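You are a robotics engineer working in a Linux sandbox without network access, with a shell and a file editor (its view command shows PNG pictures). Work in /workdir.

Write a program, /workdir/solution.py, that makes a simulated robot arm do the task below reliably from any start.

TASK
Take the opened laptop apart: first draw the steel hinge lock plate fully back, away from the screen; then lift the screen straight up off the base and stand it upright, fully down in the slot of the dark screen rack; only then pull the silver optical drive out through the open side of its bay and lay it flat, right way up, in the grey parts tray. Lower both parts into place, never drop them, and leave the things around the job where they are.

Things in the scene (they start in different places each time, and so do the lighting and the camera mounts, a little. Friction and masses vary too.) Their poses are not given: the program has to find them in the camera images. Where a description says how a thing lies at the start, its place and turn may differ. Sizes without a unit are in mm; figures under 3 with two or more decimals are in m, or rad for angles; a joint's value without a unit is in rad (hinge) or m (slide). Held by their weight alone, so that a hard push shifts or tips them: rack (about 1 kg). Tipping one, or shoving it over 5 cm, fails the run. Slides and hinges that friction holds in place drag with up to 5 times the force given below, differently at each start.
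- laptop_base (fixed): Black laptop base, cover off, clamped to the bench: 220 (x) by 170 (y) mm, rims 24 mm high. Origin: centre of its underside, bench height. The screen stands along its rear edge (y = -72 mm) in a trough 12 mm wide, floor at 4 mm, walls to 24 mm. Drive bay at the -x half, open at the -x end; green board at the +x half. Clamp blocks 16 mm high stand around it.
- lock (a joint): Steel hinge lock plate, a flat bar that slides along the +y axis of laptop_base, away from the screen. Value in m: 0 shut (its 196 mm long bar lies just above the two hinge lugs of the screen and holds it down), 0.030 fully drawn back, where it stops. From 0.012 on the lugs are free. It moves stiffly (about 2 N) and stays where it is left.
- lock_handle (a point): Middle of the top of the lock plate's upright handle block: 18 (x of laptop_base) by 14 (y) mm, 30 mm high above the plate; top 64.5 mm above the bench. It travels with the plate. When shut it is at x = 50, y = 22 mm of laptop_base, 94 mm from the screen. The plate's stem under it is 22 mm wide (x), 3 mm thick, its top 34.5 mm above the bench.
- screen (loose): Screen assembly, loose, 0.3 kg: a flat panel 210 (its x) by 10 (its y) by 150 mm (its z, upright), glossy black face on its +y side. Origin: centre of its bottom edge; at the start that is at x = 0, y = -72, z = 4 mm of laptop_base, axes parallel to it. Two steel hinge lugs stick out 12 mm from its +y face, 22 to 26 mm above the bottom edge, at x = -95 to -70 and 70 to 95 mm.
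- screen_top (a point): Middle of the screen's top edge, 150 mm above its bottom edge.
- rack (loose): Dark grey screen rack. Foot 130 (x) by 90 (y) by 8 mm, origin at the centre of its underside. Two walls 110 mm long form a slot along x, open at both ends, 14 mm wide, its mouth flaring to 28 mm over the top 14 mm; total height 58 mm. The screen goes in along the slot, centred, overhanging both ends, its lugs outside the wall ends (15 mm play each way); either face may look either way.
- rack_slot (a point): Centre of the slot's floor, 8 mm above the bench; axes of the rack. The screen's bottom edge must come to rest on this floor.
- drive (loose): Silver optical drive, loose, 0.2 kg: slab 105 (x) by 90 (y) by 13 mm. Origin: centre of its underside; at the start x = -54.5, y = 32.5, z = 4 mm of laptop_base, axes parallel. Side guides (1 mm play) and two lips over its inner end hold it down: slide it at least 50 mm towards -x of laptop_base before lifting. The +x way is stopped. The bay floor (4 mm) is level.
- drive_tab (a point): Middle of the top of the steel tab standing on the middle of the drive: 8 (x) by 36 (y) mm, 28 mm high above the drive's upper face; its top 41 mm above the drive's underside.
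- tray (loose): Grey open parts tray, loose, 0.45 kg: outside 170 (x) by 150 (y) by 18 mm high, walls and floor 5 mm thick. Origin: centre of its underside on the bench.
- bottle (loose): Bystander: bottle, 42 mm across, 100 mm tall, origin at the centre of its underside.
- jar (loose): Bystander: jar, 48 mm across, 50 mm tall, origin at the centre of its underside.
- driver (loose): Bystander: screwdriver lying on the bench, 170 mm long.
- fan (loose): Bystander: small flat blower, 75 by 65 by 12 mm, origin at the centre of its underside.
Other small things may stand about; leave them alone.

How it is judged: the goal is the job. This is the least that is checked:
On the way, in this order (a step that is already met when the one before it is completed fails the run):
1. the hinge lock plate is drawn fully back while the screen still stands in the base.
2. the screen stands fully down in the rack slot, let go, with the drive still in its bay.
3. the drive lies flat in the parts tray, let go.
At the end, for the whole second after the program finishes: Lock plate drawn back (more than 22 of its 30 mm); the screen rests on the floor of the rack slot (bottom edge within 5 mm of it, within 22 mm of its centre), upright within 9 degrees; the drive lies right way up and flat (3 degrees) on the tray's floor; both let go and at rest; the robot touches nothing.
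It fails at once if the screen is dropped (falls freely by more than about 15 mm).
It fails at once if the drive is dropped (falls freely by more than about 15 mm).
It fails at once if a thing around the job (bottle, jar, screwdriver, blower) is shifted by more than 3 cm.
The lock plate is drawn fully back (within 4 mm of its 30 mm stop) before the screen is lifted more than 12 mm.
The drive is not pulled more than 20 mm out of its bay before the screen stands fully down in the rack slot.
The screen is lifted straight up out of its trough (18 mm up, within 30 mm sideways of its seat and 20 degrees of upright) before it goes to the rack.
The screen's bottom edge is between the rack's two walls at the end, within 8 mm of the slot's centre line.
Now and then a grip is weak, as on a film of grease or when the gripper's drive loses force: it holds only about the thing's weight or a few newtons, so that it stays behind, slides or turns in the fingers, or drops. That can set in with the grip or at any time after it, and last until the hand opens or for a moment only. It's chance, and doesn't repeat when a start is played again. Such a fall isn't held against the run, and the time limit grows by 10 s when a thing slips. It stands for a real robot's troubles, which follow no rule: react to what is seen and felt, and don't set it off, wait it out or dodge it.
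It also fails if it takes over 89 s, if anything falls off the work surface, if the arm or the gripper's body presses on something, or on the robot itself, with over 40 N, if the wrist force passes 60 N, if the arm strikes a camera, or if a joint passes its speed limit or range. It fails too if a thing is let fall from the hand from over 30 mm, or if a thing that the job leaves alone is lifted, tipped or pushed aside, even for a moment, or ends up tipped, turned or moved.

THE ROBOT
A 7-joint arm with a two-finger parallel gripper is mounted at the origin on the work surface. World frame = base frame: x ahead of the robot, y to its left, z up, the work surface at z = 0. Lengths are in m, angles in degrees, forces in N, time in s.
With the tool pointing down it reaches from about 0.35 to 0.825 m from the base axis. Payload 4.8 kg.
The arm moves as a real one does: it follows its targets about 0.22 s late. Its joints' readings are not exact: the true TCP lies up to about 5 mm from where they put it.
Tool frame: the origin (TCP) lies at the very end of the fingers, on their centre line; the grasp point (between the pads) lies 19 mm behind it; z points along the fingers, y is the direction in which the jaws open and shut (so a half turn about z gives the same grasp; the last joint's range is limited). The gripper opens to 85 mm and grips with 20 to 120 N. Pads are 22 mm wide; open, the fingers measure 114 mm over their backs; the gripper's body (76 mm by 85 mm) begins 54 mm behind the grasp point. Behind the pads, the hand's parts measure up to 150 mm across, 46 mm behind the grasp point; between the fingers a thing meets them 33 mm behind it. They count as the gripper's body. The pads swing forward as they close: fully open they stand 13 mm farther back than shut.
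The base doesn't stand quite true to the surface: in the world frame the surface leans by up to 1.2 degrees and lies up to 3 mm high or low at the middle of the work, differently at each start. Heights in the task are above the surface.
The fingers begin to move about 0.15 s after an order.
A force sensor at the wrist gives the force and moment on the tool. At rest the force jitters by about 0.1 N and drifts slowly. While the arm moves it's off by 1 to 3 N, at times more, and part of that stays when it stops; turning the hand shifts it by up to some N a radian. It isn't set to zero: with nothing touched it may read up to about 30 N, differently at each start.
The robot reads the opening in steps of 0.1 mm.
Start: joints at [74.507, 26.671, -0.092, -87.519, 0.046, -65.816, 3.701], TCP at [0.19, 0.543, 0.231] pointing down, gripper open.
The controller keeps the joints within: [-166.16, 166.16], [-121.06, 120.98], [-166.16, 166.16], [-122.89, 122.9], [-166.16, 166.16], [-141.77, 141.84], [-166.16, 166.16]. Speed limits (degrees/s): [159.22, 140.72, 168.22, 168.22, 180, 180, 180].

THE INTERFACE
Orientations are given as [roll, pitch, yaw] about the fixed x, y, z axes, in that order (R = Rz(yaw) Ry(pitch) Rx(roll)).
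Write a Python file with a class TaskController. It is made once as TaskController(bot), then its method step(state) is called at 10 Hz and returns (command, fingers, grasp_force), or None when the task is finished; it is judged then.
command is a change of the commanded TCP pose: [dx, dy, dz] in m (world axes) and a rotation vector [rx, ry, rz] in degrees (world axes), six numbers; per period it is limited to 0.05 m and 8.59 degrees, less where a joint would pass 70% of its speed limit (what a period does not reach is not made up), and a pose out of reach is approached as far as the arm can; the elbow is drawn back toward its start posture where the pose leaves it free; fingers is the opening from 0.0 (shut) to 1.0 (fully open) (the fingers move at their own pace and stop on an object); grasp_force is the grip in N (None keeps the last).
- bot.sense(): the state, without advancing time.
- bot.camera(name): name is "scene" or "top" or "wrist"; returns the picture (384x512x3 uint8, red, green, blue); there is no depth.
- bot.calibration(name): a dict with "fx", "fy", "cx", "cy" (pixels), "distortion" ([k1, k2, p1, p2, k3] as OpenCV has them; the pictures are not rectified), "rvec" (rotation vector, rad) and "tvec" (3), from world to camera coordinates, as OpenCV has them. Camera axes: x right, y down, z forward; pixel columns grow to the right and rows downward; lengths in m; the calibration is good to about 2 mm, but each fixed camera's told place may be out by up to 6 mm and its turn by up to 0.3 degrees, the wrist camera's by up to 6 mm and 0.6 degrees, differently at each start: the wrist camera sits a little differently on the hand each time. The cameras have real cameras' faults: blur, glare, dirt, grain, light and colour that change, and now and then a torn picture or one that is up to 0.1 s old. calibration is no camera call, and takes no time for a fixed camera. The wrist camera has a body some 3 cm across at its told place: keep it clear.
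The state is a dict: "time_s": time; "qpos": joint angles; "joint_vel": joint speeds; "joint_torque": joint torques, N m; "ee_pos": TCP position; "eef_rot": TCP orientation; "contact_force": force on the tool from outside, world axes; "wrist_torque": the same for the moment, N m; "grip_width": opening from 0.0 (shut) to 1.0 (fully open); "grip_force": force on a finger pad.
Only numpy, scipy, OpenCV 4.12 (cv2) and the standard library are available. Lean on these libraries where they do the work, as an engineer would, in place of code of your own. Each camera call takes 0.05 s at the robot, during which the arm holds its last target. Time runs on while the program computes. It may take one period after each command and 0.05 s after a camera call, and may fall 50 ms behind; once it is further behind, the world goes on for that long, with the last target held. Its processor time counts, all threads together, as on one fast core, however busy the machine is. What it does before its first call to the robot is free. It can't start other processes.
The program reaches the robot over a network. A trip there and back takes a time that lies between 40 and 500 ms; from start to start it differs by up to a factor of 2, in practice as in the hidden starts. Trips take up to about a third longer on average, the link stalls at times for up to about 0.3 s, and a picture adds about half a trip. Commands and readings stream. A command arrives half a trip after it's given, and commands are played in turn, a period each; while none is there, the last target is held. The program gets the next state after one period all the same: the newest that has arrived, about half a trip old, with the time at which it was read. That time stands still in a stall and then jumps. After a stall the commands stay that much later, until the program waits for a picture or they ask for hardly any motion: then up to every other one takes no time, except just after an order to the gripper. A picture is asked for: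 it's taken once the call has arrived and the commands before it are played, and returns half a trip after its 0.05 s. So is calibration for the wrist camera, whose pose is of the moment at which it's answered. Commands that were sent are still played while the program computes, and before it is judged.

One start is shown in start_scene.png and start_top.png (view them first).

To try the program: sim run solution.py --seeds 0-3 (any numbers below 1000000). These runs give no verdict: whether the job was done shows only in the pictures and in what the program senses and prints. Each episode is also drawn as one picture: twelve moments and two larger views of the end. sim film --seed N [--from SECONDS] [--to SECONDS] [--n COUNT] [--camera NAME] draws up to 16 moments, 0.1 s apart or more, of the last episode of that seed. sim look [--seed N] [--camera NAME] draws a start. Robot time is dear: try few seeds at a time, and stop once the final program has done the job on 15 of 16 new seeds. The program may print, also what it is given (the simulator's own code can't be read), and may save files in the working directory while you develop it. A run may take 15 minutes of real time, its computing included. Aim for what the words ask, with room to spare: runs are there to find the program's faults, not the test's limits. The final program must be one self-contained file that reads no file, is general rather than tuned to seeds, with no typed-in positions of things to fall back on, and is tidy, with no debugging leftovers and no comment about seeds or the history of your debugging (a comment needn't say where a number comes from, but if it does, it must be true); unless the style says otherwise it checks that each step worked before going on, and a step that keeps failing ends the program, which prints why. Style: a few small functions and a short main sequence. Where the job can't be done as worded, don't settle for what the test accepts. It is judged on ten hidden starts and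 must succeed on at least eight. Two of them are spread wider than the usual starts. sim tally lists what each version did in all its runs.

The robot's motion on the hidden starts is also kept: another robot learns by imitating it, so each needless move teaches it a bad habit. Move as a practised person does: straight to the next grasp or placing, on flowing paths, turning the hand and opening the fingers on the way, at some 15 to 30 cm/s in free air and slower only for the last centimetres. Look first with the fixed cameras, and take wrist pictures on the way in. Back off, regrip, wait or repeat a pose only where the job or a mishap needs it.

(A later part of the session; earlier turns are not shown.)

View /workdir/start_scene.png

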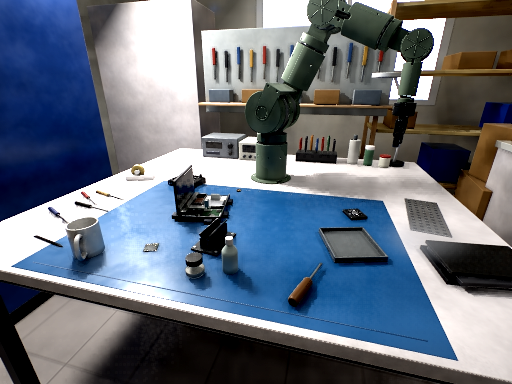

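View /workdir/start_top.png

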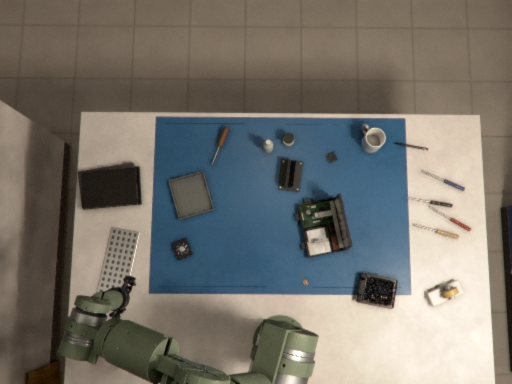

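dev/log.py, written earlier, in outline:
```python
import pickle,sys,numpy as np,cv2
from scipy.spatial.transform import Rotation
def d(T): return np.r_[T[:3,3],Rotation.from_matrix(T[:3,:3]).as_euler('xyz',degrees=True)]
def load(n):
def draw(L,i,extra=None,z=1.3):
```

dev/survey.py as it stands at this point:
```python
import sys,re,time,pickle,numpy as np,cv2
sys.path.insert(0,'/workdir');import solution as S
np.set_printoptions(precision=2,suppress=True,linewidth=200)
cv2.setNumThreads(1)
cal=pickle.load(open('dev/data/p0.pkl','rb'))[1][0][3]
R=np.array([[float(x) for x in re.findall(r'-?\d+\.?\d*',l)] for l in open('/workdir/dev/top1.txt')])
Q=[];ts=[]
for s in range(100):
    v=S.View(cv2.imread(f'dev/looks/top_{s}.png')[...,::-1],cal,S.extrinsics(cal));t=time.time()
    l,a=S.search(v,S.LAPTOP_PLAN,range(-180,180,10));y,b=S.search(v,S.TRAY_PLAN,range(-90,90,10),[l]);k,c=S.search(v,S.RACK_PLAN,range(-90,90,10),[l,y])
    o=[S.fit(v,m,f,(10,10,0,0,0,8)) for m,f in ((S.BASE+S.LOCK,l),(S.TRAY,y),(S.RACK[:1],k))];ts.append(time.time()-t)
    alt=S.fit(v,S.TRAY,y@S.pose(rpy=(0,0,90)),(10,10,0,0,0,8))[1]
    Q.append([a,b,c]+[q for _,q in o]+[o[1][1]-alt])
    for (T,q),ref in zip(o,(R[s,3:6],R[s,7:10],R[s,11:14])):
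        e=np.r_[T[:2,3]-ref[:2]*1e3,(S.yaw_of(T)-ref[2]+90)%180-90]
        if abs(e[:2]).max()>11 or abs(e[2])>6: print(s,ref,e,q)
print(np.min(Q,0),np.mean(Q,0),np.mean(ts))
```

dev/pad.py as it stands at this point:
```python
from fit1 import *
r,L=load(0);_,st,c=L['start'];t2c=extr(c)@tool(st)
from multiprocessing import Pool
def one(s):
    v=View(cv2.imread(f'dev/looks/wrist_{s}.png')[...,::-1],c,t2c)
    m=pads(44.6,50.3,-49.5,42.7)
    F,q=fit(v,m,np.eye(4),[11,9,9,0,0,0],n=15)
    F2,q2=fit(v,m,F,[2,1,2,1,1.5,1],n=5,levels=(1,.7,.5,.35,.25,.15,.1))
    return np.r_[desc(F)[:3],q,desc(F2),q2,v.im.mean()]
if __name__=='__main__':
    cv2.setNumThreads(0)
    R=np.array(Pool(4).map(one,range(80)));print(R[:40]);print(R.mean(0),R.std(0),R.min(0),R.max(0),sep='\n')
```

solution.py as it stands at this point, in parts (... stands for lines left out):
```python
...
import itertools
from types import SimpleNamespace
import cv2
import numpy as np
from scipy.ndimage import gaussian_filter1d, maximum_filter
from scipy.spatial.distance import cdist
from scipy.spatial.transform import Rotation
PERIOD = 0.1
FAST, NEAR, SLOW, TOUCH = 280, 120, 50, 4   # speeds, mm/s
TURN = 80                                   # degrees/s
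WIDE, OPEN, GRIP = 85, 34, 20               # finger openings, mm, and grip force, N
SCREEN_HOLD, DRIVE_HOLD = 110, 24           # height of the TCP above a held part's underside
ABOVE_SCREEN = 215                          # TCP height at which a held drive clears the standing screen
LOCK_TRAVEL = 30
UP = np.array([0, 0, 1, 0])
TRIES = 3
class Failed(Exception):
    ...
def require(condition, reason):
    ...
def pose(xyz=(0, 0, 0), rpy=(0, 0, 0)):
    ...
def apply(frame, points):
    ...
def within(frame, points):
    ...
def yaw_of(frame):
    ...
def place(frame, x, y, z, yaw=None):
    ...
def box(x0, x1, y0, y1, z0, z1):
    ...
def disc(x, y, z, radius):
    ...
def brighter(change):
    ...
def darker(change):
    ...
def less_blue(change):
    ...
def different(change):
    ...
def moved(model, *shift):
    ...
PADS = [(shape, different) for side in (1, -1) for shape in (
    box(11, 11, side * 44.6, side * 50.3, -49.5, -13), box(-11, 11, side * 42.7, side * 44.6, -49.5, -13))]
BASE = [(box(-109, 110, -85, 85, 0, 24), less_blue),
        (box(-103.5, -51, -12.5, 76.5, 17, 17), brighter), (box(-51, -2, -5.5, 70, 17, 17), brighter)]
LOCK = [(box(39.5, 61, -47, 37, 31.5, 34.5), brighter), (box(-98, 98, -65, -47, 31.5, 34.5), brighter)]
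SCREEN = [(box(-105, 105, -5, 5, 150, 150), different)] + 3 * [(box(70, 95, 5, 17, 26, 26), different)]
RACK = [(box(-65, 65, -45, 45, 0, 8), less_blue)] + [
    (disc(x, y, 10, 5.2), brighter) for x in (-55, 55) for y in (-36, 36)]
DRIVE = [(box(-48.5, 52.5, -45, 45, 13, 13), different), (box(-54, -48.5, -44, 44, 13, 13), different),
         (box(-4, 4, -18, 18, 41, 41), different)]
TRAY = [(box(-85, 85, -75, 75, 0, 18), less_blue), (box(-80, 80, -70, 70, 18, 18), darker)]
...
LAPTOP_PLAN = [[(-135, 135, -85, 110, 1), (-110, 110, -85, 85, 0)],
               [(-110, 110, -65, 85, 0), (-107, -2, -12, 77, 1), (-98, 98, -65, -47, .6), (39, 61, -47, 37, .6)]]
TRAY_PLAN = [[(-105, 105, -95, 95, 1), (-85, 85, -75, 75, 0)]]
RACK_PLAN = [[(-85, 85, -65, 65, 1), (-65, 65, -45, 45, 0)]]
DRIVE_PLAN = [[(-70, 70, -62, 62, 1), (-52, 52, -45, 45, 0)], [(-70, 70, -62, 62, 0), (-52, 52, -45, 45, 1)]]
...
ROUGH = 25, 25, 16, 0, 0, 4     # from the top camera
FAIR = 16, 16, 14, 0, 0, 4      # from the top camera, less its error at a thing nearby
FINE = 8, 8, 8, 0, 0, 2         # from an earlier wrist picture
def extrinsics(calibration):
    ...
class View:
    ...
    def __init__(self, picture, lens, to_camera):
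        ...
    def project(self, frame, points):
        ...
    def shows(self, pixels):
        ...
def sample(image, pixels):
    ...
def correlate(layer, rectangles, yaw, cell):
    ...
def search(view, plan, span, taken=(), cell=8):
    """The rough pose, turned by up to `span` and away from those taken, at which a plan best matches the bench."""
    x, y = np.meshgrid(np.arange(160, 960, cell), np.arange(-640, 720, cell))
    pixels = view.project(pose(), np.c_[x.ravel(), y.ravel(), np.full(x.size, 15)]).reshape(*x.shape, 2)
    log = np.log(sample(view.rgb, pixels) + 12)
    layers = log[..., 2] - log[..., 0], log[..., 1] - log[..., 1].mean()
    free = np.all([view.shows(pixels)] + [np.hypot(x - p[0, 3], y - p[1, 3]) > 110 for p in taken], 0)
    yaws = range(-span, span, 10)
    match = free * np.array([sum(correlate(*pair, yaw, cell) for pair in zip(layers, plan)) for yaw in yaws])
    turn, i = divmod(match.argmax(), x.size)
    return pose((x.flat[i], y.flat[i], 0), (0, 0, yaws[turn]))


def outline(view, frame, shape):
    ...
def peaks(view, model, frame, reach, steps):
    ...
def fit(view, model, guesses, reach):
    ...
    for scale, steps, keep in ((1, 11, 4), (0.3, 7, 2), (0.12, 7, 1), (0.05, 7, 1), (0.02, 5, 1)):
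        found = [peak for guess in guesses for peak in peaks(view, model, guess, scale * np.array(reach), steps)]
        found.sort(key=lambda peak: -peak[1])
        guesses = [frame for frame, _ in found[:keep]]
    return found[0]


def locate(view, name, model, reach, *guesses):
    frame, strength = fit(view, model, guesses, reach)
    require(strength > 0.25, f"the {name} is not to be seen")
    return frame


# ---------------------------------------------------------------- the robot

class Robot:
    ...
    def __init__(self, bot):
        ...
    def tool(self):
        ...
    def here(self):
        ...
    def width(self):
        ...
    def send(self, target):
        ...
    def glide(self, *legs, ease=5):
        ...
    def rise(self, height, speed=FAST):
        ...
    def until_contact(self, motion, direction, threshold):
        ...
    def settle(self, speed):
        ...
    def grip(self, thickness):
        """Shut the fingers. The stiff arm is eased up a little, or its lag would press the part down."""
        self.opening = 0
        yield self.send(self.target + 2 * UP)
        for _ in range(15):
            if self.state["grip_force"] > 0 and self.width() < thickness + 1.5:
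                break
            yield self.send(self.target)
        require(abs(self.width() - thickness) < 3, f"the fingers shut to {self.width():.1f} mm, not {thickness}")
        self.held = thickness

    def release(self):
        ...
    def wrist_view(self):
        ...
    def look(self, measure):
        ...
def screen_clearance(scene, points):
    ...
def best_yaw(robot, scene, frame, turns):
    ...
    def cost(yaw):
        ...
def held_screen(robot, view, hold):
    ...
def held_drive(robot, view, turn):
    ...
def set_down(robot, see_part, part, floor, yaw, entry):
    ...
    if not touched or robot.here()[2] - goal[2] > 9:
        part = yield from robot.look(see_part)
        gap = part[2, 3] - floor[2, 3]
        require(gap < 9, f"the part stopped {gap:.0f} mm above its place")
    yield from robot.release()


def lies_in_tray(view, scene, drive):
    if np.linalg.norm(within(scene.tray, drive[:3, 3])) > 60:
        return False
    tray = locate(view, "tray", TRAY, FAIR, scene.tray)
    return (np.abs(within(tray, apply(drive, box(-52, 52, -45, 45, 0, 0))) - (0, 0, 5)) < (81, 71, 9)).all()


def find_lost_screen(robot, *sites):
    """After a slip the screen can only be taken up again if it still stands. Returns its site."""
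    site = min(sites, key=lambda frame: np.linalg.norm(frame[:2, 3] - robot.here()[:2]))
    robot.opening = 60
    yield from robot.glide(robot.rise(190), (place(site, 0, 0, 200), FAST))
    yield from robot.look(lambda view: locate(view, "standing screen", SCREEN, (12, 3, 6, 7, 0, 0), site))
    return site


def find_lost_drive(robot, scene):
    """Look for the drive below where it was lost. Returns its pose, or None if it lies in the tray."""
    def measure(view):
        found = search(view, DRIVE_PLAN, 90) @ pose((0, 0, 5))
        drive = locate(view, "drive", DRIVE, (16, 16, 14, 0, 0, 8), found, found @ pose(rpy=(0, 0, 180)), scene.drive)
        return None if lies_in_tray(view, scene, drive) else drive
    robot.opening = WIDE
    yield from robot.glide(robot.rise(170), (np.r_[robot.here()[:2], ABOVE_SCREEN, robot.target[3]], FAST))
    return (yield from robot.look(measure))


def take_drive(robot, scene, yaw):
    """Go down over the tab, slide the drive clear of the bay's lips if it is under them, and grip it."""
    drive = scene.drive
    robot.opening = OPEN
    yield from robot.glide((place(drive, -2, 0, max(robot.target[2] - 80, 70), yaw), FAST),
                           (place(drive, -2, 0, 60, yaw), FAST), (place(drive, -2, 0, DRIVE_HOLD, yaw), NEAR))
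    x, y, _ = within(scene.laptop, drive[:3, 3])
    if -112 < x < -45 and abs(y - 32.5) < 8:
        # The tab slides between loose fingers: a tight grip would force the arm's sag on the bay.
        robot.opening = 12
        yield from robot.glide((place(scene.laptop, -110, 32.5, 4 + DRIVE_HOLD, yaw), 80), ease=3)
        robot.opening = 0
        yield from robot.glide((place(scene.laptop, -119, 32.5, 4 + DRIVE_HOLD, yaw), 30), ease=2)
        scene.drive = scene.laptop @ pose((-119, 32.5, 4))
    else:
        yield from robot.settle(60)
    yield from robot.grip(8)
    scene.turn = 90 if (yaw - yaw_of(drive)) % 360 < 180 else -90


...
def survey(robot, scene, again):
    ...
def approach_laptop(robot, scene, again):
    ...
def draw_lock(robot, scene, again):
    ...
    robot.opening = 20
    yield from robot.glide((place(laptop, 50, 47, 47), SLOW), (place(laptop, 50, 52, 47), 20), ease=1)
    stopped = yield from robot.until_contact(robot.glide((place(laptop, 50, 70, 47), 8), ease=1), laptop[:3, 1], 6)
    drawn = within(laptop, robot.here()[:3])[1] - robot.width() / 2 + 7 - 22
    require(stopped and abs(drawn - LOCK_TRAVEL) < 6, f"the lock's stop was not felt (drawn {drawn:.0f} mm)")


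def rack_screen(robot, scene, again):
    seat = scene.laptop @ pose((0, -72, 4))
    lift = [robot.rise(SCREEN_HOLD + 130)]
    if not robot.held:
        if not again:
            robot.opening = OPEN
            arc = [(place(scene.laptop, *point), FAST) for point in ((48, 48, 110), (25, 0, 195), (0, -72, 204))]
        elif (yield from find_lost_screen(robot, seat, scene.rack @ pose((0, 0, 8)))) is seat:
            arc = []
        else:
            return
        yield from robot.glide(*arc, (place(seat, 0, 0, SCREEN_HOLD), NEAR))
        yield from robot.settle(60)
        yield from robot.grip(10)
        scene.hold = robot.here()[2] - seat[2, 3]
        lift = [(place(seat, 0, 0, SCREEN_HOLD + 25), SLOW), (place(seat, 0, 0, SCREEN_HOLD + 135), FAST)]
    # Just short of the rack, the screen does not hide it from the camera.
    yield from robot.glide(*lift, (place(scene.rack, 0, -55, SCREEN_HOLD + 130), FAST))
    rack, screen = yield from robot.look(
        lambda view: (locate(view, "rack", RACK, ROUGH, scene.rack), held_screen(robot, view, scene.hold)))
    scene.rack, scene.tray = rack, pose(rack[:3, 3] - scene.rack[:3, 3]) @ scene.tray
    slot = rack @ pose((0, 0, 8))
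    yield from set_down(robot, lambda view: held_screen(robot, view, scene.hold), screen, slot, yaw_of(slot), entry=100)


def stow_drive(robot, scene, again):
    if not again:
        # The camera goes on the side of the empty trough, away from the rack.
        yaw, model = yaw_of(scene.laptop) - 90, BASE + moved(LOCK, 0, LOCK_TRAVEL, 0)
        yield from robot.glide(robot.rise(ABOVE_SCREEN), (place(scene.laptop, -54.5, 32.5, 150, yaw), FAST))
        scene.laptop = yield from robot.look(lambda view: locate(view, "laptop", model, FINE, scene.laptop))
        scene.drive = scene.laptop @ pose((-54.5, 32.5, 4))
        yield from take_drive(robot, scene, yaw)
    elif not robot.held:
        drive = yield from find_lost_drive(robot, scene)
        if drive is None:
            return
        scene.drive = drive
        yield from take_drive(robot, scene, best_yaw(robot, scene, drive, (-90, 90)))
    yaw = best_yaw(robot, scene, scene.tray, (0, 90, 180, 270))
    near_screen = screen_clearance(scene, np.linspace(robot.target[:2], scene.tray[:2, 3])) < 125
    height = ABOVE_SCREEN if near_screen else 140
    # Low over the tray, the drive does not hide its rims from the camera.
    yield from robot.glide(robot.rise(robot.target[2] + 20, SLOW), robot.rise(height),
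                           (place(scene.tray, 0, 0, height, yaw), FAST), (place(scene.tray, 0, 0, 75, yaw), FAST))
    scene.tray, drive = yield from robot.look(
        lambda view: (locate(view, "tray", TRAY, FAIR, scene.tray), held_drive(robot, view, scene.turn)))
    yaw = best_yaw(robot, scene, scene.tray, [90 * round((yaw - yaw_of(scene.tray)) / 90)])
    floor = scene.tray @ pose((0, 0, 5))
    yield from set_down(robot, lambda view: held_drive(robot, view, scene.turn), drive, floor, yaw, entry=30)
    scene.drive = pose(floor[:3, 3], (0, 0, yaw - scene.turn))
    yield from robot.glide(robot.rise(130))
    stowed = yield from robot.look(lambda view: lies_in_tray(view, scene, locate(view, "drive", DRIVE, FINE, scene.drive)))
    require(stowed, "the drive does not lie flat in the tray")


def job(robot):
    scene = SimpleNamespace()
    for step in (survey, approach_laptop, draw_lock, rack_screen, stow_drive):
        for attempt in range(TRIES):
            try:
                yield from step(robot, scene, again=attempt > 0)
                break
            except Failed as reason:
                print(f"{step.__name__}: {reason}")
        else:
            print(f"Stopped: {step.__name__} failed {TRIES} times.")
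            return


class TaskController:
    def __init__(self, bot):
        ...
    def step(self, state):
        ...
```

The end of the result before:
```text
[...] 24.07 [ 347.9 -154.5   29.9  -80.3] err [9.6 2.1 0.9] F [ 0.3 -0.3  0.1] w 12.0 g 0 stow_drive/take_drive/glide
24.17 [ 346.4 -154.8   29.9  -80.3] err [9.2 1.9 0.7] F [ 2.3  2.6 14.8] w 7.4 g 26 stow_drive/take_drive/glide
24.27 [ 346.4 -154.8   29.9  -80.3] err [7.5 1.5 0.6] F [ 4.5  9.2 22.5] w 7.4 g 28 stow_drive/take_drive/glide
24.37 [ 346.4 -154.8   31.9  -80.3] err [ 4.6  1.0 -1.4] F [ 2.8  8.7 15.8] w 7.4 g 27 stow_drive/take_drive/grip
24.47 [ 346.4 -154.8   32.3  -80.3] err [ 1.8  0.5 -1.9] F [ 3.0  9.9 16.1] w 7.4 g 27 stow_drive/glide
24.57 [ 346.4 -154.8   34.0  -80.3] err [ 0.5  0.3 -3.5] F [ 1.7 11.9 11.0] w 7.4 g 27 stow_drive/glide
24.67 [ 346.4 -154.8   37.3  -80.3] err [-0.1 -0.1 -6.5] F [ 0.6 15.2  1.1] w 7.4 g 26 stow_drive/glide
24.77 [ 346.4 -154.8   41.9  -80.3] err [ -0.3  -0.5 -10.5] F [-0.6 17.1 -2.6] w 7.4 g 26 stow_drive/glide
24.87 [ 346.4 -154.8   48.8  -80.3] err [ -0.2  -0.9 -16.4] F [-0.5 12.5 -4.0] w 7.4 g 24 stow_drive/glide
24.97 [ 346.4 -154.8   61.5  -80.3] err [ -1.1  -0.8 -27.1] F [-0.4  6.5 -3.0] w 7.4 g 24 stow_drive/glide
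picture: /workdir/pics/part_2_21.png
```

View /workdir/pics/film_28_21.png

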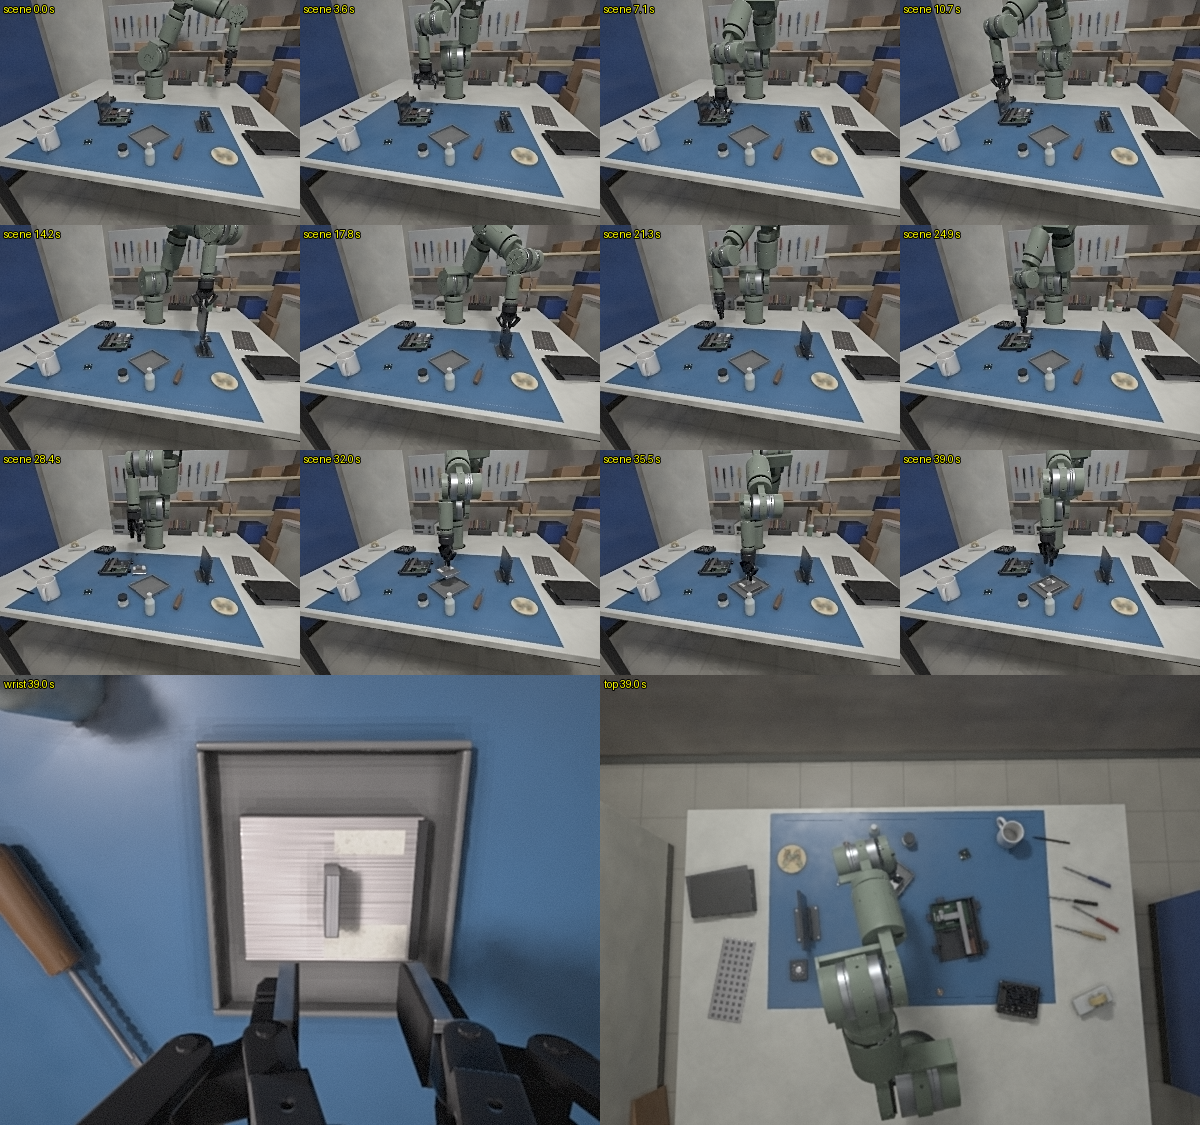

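```bash
cd /workdir; python3 - <<'E'
import sys;sys.path.insert(0,'dev')
from log import *
L=load('f_s21');sheet([draw(L,5,z=4)[200:1300,500:1700],draw(L,6,z=4)[300:1400,500:1700]],n=2)
f=[f for f in L['fits'] if f[0]==5][0];v=S.View(*L['pics'][5][:3])
for r in ((2,2,10,0,0,1),(0,2,8,8,8,0)):
    T,q=S.fit(v,S.DRIVE,[f[4]],r);print(d(T),q)
E
```

View /tmp/a.png

```text
[493.7  -8.1   4.1   0.0   0.0  16.9] 0.5811141
[495.1  -8.8   6.9  -3.8   0.8  16.8] 0.5942981
```

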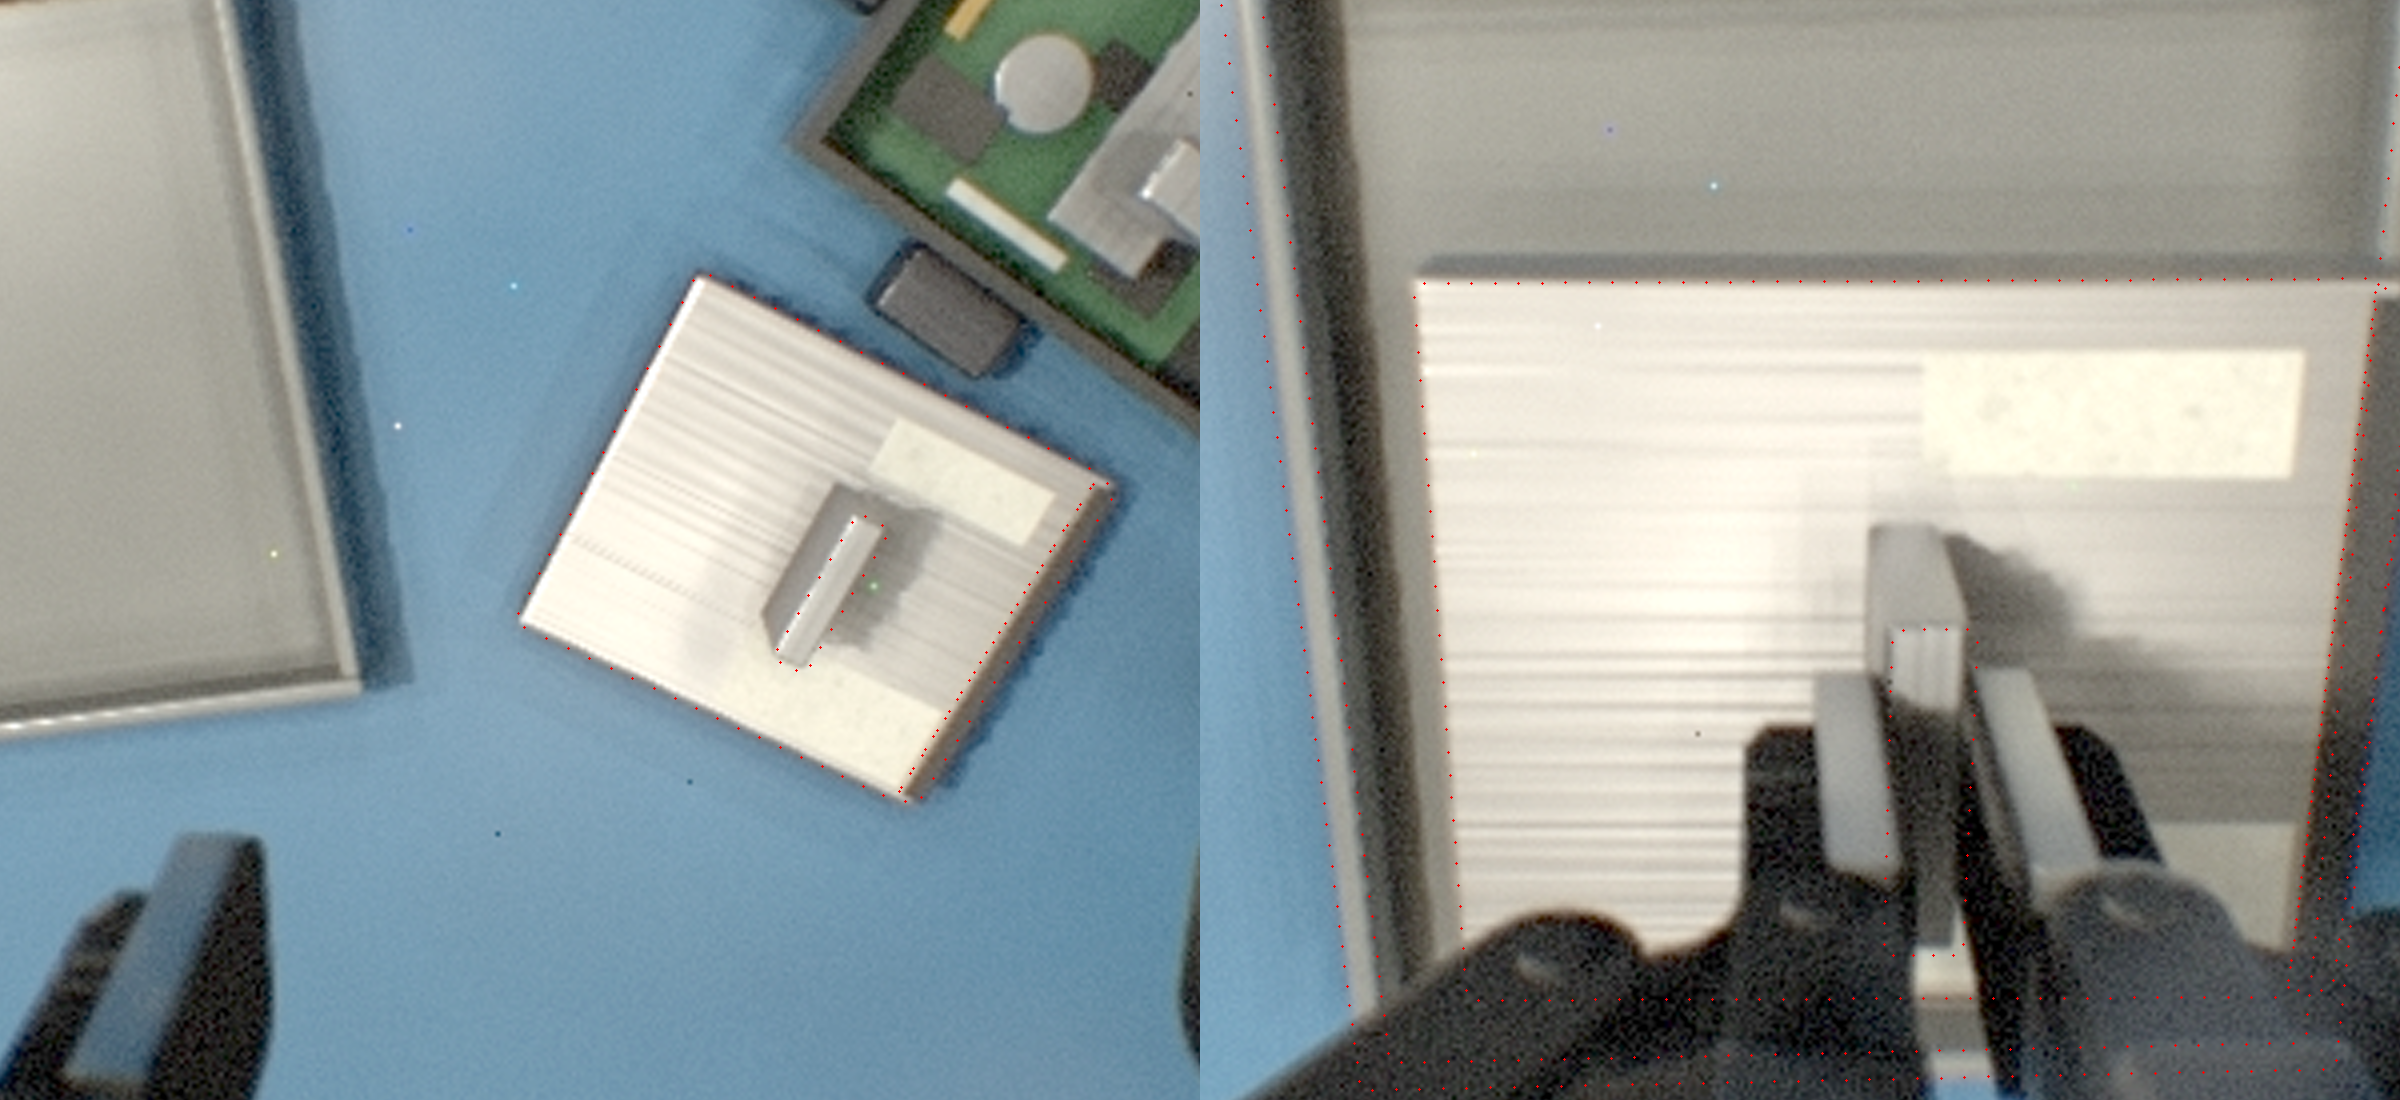

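```bash
cd /workdir; python3 - <<'E'
s=open('solution.py').read()
s=s.replace('''        """Shut the fingers. The stiff arm is eased up a little, or its lag would press the part down."""
        self.opening = 0
        yield self.send(self.target + 2 * UP)
        for _ in range(15):
            if self.state["grip_force"] > 0 and self.width() < thickness + 1.5:
                break
            yield self.send(self.target)
''','''        """Shut the fingers while easing the hand up: the pads swing forward and would press the part down."""
        self.opening = 0
        for lift in [2, 1, 1, 1] + 12 * [0]:
            yield self.send(self.target + lift * UP)
            if self.state["grip_force"] > 0 and self.width() < thickness + 1.5:
                break
''')
a=s.index("def find_lost_drive");b=s.index("    x, y, _ = within(scene.laptop")
s=s[:a]+'''def find_lost_drive(robot, scene):
    """Look for the drive below where it was lost, then closely from above its tab. Returns whether it is stowed."""
    def from_afar(view):
        found = search(view, DRIVE_PLAN, 90) @ pose((0, 0, 5))
        guesses = found, found @ pose(rpy=(0, 0, 180)), scene.drive
        return locate(view, "drive", DRIVE, (16, 16, 14, 0, 0, 8), *guesses, least=0.35)
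    robot.opening = WIDE
    yield from robot.glide(robot.rise(170), (np.r_[robot.here()[:2], ABOVE_SCREEN, robot.target[3]], FAST))
    scene.drive = yield from robot.look(from_afar)
    yaw, robot.opening = best_yaw(robot, scene, scene.drive, (-90, 90)), OPEN
    yield from robot.glide((place(scene.drive, 0, 0, 190, yaw), FAST), (place(scene.drive, 0, 0, 125, yaw), FAST))
    return (yield from robot.look(lambda view: is_stowed(view, scene)))


def take_drive(robot, scene):
    """Go down over the tab, slide the drive clear of the bay's lips if it is under them, and grip it."""
    drive = scene.drive
    scene.turn = 90 if (robot.target[3] - yaw_of(drive)) % 360 < 180 else -90
    yaw = best_yaw(robot, scene, drive, [scene.turn])
    yield from robot.glide((place(drive, -2, 0, 65, yaw), FAST), (place(drive, -2, 0, DRIVE_HOLD, yaw), NEAR))
'''+s[b:]
s=s.replace('''    yield from robot.grip(8)
    scene.turn = 90 if (yaw - yaw_of(drive)) % 360 < 180 else -90
''','''    yield from robot.grip(8)
''')
a=s.index("def lies_in_tray");b=s.index("def find_lost_screen")
s=s[:a]+'''def is_stowed(view, scene):
    """Update the drive's pose, and tell whether it lies on the tray's floor, clear of the rims."""
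    scene.drive = locate(view, "drive", DRIVE, FINE, scene.drive)
    if np.linalg.norm(within(scene.tray, scene.drive[:3, 3])) > 60:
        return False
    tray = locate(view, "tray", TRAY, FAIR, scene.tray)
    corners = within(tray, apply(scene.drive, box(-52, 52, -45, 45, 0, 0)))
    return (np.abs(corners - (0, 0, 5)) < (81, 71, 9)).all()


'''+s[b:]
s=s.replace('''        yield from take_drive(robot, scene, yaw)
    elif not robot.held:
        drive = yield from find_lost_drive(robot, scene)
        if drive is None:
            return
        scene.drive = drive
        yield from take_drive(robot, scene, best_yaw(robot, scene, drive, (-90, 90)))
''','''    elif not robot.held and (yield from find_lost_drive(robot, scene)):
        return
    if not robot.held:
        yield from take_drive(robot, scene)
''')
s=s.replace('''    stowed = yield from robot.look(lambda view: lies_in_tray(view, scene, locate(view, "drive", DRIVE, FINE, scene.drive)))
    require(stowed, "the drive does not lie flat in the tray")''','''    require((yield from robot.look(lambda view: is_stowed(view, scene))), "the drive does not lie flat in the tray")''')
s=s.replace("near_screen else 140","near_screen else 150")
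s=s.replace('''def locate(view, name, model, reach, *guesses):
    frame, strength = fit(view, model, guesses, reach)
    require(strength > 0.25,''','''def locate(view, name, model, reach, *guesses, least=0.22):
    frame, strength = fit(view, model, guesses, reach)
    require(strength > least,''')
s=s.replace("(12, 3, 6, 7, 0, 0), site))","(12, 3, 6, 7, 0, 0), site, least=0.35))")
open('solution.py','w').write(s)
E
for s in $(seq 100 259); do for c in top wrist; do f=$(sim look --seed $s --camera $c | awk '{print $2}'); mv $f dev/looks/${c}_$s.png; done; done
cat > dev/survey.py <<'E'
from log import *
from multiprocessing import Pool
np.set_printoptions(precision=2)
L=load('e_s12');_,cal,ext,_=L['pics'][0];_,wc,wm,_=L['pics'][1]
def one(s):
    v=S.View(cv2.imread(f'dev/looks/top_{s}.png')[...,::-1],cal,ext);r=(10,10,0,0,0,8)
    l,a=S.fit(v,S.BASE+S.LOCK,[S.search(v,S.LAPTOP_PLAN,180)],r);y,b=S.fit(v,S.TRAY[:1],[S.search(v,S.TRAY_PLAN,90,[l])],r);k,c=S.fit(v,S.RACK[:1],[S.search(v,S.RACK_PLAN,90,[l,y])],r)
    dec,e=S.fit(v,S.RACK[:1],[S.search(v,S.RACK_PLAN,90,[l,y,k])],r)
    def ncc(T):
        x,yy=np.meshgrid(np.arange(-160,161,8)+T[0,3],np.arange(-160,161,8)+T[1,3]);px=v.project(S.pose(),np.c_[x.ravel(),yy.ravel(),0*x.ravel()+15]).reshape(*x.shape,2);lg=np.log(S.sample(v.rgb,px)+12)
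        return S.correlate(lg[...,2]-lg[...,0],S.RACK_PLAN[0],S.yaw_of(T),8)[19:22,19:22].max()
    alt=S.fit(v,S.TRAY[:1],[y@S.pose(rpy=(0,0,90))],r)[1]
    o=[s,a,b,c,b-alt,ncc(k),ncc(dec),e,*d(l)[[0,1,5]],*d(y)[:2],*d(k)[[0,1,5]]]
    try: w=S.View(cv2.imread(f'dev/looks/wrist_{s}.png')[...,::-1],wc,wm)
    except TypeError: return o+[np.nan]*4
    P,q=S.fit(w,S.PADS,[S.pose()],(11,9,9,0,0,0));return o+[q,*P[:3,3]]
if __name__=='__main__':
    cv2.setNumThreads(0);R=np.array(Pool(4).map(one,range(260)))
    for j,n in enumerate('seed qlap qtray qrack trayturn nccrack nccdecoy qdecoy lx ly lyaw tx ty rx ry ryaw qpad px py pz'.split()):
        x=R[:,j];print(n,np.nanmin(x).round(2),int(np.nanargmin(x)),np.nanmean(x).round(2),np.nanmax(x).round(2),int(np.nanargmax(x)))
E
python3 dev/survey.py
cat > dev/clear.py <<'E'
from log import *
for n in sys.argv[1:]:
    L=load(n);F=L['fits'];St=L['steps'];lap=[f for f in F if len(f[1])==5 and f[0]==2][0][4];rack=[f for f in F if len(f[1])==5 and f[0]>2 and f[1][1][0].shape[0]==10][0][4]
    P=np.array([s['ee_pos']*1e3 for s in St]);w=np.array([s['where'].split('/')[0] for s in St]);held=np.array([s['held'] for s in St])
    def cross(Q,z,down):
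        i=np.where((Q[:-1,2]>z)&(Q[1:,2]<=z) if down else (Q[:-1,2]<z)&(Q[1:,2]>=z))[0]
        return np.array([Q[j]+(Q[j+1]-Q[j])*(z-Q[j,2])/(Q[j+1,2]-Q[j,2]) for j in i])[:,:2]
    Q=S.within(lap,P[(w=='rack_screen')&(held==0)]);Q2=S.within(lap,P[held==10])[:25]
    sp=np.linalg.norm(np.diff(P,axis=0),axis=1)
    print(n,'up past top y',cross(Q,157,0)[0,1].round(),'onto screen',cross(Q,155,1)[0]-(0,-72),'lift@+45',cross(Q2,159,0)[0]-(0,-72),'@+90',cross(Q2,204,0)[0]-(0,-72),'mouth',cross(S.within(rack,P[held==10]),170,1)[0],
      'leave',cross(S.within(rack,P[(w=='stow_drive')&(held==0)]),160,0)[0],'handle',cross(S.within(lap,P[w=='draw_lock']),65,1)[0]-(50,22))
E
python3 dev/clear.py e_s1{2,3,4,5,6,7,8,9} f_s21
```

```text
seed 0.0 0 129.5 259.0 259
qlap 0.42 11 0.54 0.61 24
qtray 0.15 248 0.58 0.64 221
qrack 0.4 152 0.61 0.67 46
trayturn -0.02 248 0.22 0.3 221
nccrack 0.79 123 0.91 0.94 103
nccdecoy 0.41 129 0.6 0.77 131
qdecoy 0.14 72 0.3 0.42 221
lx 443.08 182 551.15 692.82 115
ly -353.6 162 -230.56 -90.79 98
lyaw -44.56 145 -2.7 41.04 97
tx 409.35 16 568.69 826.91 248
ty -643.49 248 176.83 408.33 50
rx 403.63 259 556.24 716.1 228
ry -62.85 48 172.23 408.91 227
ryaw -16.08 237 -0.23 15.04 16
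qpad 0.39 66 0.57 0.65 11
px -8.18 119 -2.5 2.97 137
py -6.6 138 0.43 5.88 105
pz -6.87 23 -1.46 4.56 115
e_s12 up past top y 20.0 onto screen [-0.6  0.3] lift@+45 [-5.3  2.8] @+90 [-3.7  4.7] mouth [0.1 0.9] leave [-2.8 -3.8] handle [-2.9  1.4]
e_s13 up past top y 21.0 onto screen [1.5 1.6] lift@+45 [-2.2  1.8] @+90 [-0.6  3.3] mouth [1.9 1.4] leave [-1.8 -3.0] handle [-2.3  1.7]
e_s14 up past top y 20.0 onto screen [ 2.6 -0.7] lift@+45 [-2.9  5.2] @+90 [-0.1  5.9] mouth [-0.4 -0.3] leave [-5.1 -1.8] handle [-1.5  2.4]
e_s15 up past top y 20.0 onto screen [2.2 1.1] lift@+45 [-6.4  4.8] @+90 [-2.6  5.9] mouth [-1.6 -0.4] leave [-5.6  0.5] handle [-2.2  1.8]
e_s16 up past top y 21.0 onto screen [2.4 1.0] lift@+45 [-3.5  3.6] @+90 [-1.6  4.6] mouth [0.2 1.3] leave [-3.5 -1.5] handle [-2.7  1.8]
e_s17 up past top y 21.0 onto screen [1.8 1.5] lift@+45 [-1.9  2.1] @+90 [-0.7  3.3] mouth [1.4 1.8] leave [-2.0 -1.4] handle [-6.8  2.5]
e_s18 up past top y 24.0 onto screen [1.2 0.6] lift@+45 [-5.5  3.4] @+90 [-4.0  4.8] mouth [-2.2  2.9] leave [-4.6 -0.7] handle [-2.5  1.6]
e_s19 up past top y 22.0 onto screen [1.9 1.4] lift@+45 [-4.6  3.1] @+90 [-3.9  4.4] mouth [1.3 0.6] leave [-1.1  1.4] handle [-2.6  1.8]
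f_s21 up past top y 23.0 onto screen [2.2 0.1] lift@+45 [-1.9  2.3] @+90 [-0.9  3.0] mouth [0.1 2.1] leave [-2.0 -0.4] handle [-2.2  0.3]
[ WARN:0@10.626] global loadsave.cpp:275 findDecoder imread_('dev/looks/wrist_85.png'): can't open/read file: check file path/integrity
[ WARN:0@11.129] global loadsave.cpp:275 findDecoder imread_('dev/looks/wrist_86.png'): can't open/read file: check file path/integrity
[ WARN:0@11.666] global loadsave.cpp:275 findDecoder imread_('dev/looks/wrist_87.png'): can't open/read file: check file path/integrity
[ WARN:0@12.179] global loadsave.cpp:275 findDecoder imread_('dev/looks/wrist_88.png'): can't open/read file: check file path/integrity
[ WARN:0@12.712] global loadsave.cpp:275 findDecoder imread_('dev/looks/wrist_89.png'): can't open/read file: check file path/integrity
[ WARN:0@13.244] global loadsave.cpp:275 findDecoder imread_('dev/looks/wrist_90.png'): can't open/read file: check file path/integrity
[ WARN:0@13.779] global loadsave.cpp:275 findDecoder imread_('dev/looks/wrist_91.png'): can't open/read file: check file path/integrity
[ WARN:0@14.312] global loadsave.cpp:275 findDecoder imread_('dev/looks/wrist_92.png'): can't open/read file: check file path/integrity
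[ WARN:0@14.875] global loadsave.cpp:275 findDecoder imread_('dev/looks/wrist_93.png'): can't open/read file: check file path/integrity
[ WARN:0@15.413] global loadsave.cpp:275 findDecoder imread_('dev/looks/wrist_94.png'): can't open/read file: check file path/integrity
[ WARN:0@15.935] global loadsave.cpp:275 findDecoder imread_('dev/looks/wrist_95.png'): can't open/read file: check file path/integrity
[ WARN:0@16.465] global loadsave.cpp:275 findDecoder imread_('dev/looks/wrist_96.png'): can't open/read file: check file path/integrity
[ WARN:0@17.096] global loadsave.cpp:275 findDecoder imread_('dev/looks/wrist_97.png'): can't open/read file: check file path/integrity
[ WARN:0@17.649] global loadsave.cpp:275 findDecoder imread_('dev/looks/wrist_98.png'): can't open/read file: check file path/integrity
[ WARN:0@17.915] global loadsave.cpp:275 findDecoder imread_('dev/looks/wrist_80.png'): can't open/read file: check file path/integrity
[ WARN:0@18.106] global loadsave.cpp:275 findDecoder imread_('dev/looks/wrist_99.png'): can't open/read file: check file path/integrity
[ WARN:0@18.447] global loadsave.cpp:275 findDecoder imread_('dev/looks/wrist_81.png'): can't open/read file: check file path/integrity
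[ WARN:0@18.999] global loadsave.cpp:275 findDecoder imread_('dev/looks/wrist_82.png'): can't open/read file: check file path/integrity
[ WARN:0@19.567] global loadsave.cpp:275 findDecoder imread_('dev/looks/wrist_83.png'): can't open/read file: check file path/integrity
[ WARN:0@20.141] global loadsave.cpp:275 findDecoder imread_('dev/looks/wrist_84.png'): can't open/read file: check file path/integrity
```

```bash
cd /workdir; python3 - <<'E'
s=open('solution.py').read()
s=s.replace('''    x, y = np.meshgrid(np.arange(160, 960, cell), np.arange(-640, 720, cell))
''','''    x, y = np.meshgrid(np.arange(120, 960, cell), np.arange(-720, 720, cell))
    reachable = (x > 250) & (np.abs(y) < 600) & (np.hypot(x, y) < 850)
''')
s=s.replace("np.all([view.shows(pixels)] + [","np.all([reachable, view.shows(pixels)] + [")
s=s.replace("SCREEN_HOLD + 25), SLOW)","SCREEN_HOLD + 32), SLOW)").replace("robot.target[2] + 20, SLOW","robot.target[2] + 25, SLOW")
open('solution.py','w').write(s)
s=open('dev/survey.py').read()
s=s.replace("    def ncc(T):","    global ncc\n    def ncc(T,plan=S.RACK_PLAN):").replace("S.RACK_PLAN[0],S.yaw_of","plan[0],S.yaw_of").replace("-160,161","-200,201").replace("[19:22,19:22]","[24:27,24:27]")
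s=s.replace("    alt=","    dt=S.search(v,S.TRAY_PLAN,90,[l,y])\n    alt=").replace("o=[s,a,b,c,b-alt,","o=[s,a,b,c,b-alt,ncc(y,S.TRAY_PLAN),ncc(dt,S.TRAY_PLAN),").replace("trayturn","trayturn ncctray ncctraydecoy")
open('dev/survey.py','w').write(s)
import cv2,numpy as np
cv2.imwrite('/tmp/a.png',np.hstack([cv2.imread(f'dev/looks/top_{s}.png') for s in (248,131,123)]))
E
python3 dev/survey.py 2>/dev/null
```

View /tmp/a.png

```text
seed 0.0 0 129.5 259.0 259
qlap 0.42 11 0.54 0.61 24
qtray 0.32 248 0.58 0.64 221
qrack 0.4 152 0.61 0.67 46
trayturn 0.11 248 0.22 0.3 221
ncctray 0.68 248 0.93 0.96 173
ncctraydecoy 0.46 51 0.51 0.68 22
nccrack 0.79 123 0.91 0.94 103
nccdecoy 0.44 250 0.62 0.73 56
qdecoy 0.07 122 0.29 0.41 159
lx 443.08 182 551.15 692.82 115
ly -353.6 162 -230.56 -90.79 98
lyaw -44.56 145 -2.7 41.04 97
tx 409.35 16 567.43 725.99 223
ty -68.74 37 180.99 439.32 248
rx 403.63 259 556.24 716.1 228
ry -62.85 48 172.23 408.91 227
ryaw -16.08 237 -0.23 15.04 16
qpad 0.39 66 0.57 0.65 11
px -8.18 119 -2.5 2.97 137
py -6.6 138 0.43 5.88 105
pz -6.87 23 -1.46 4.56 115
```

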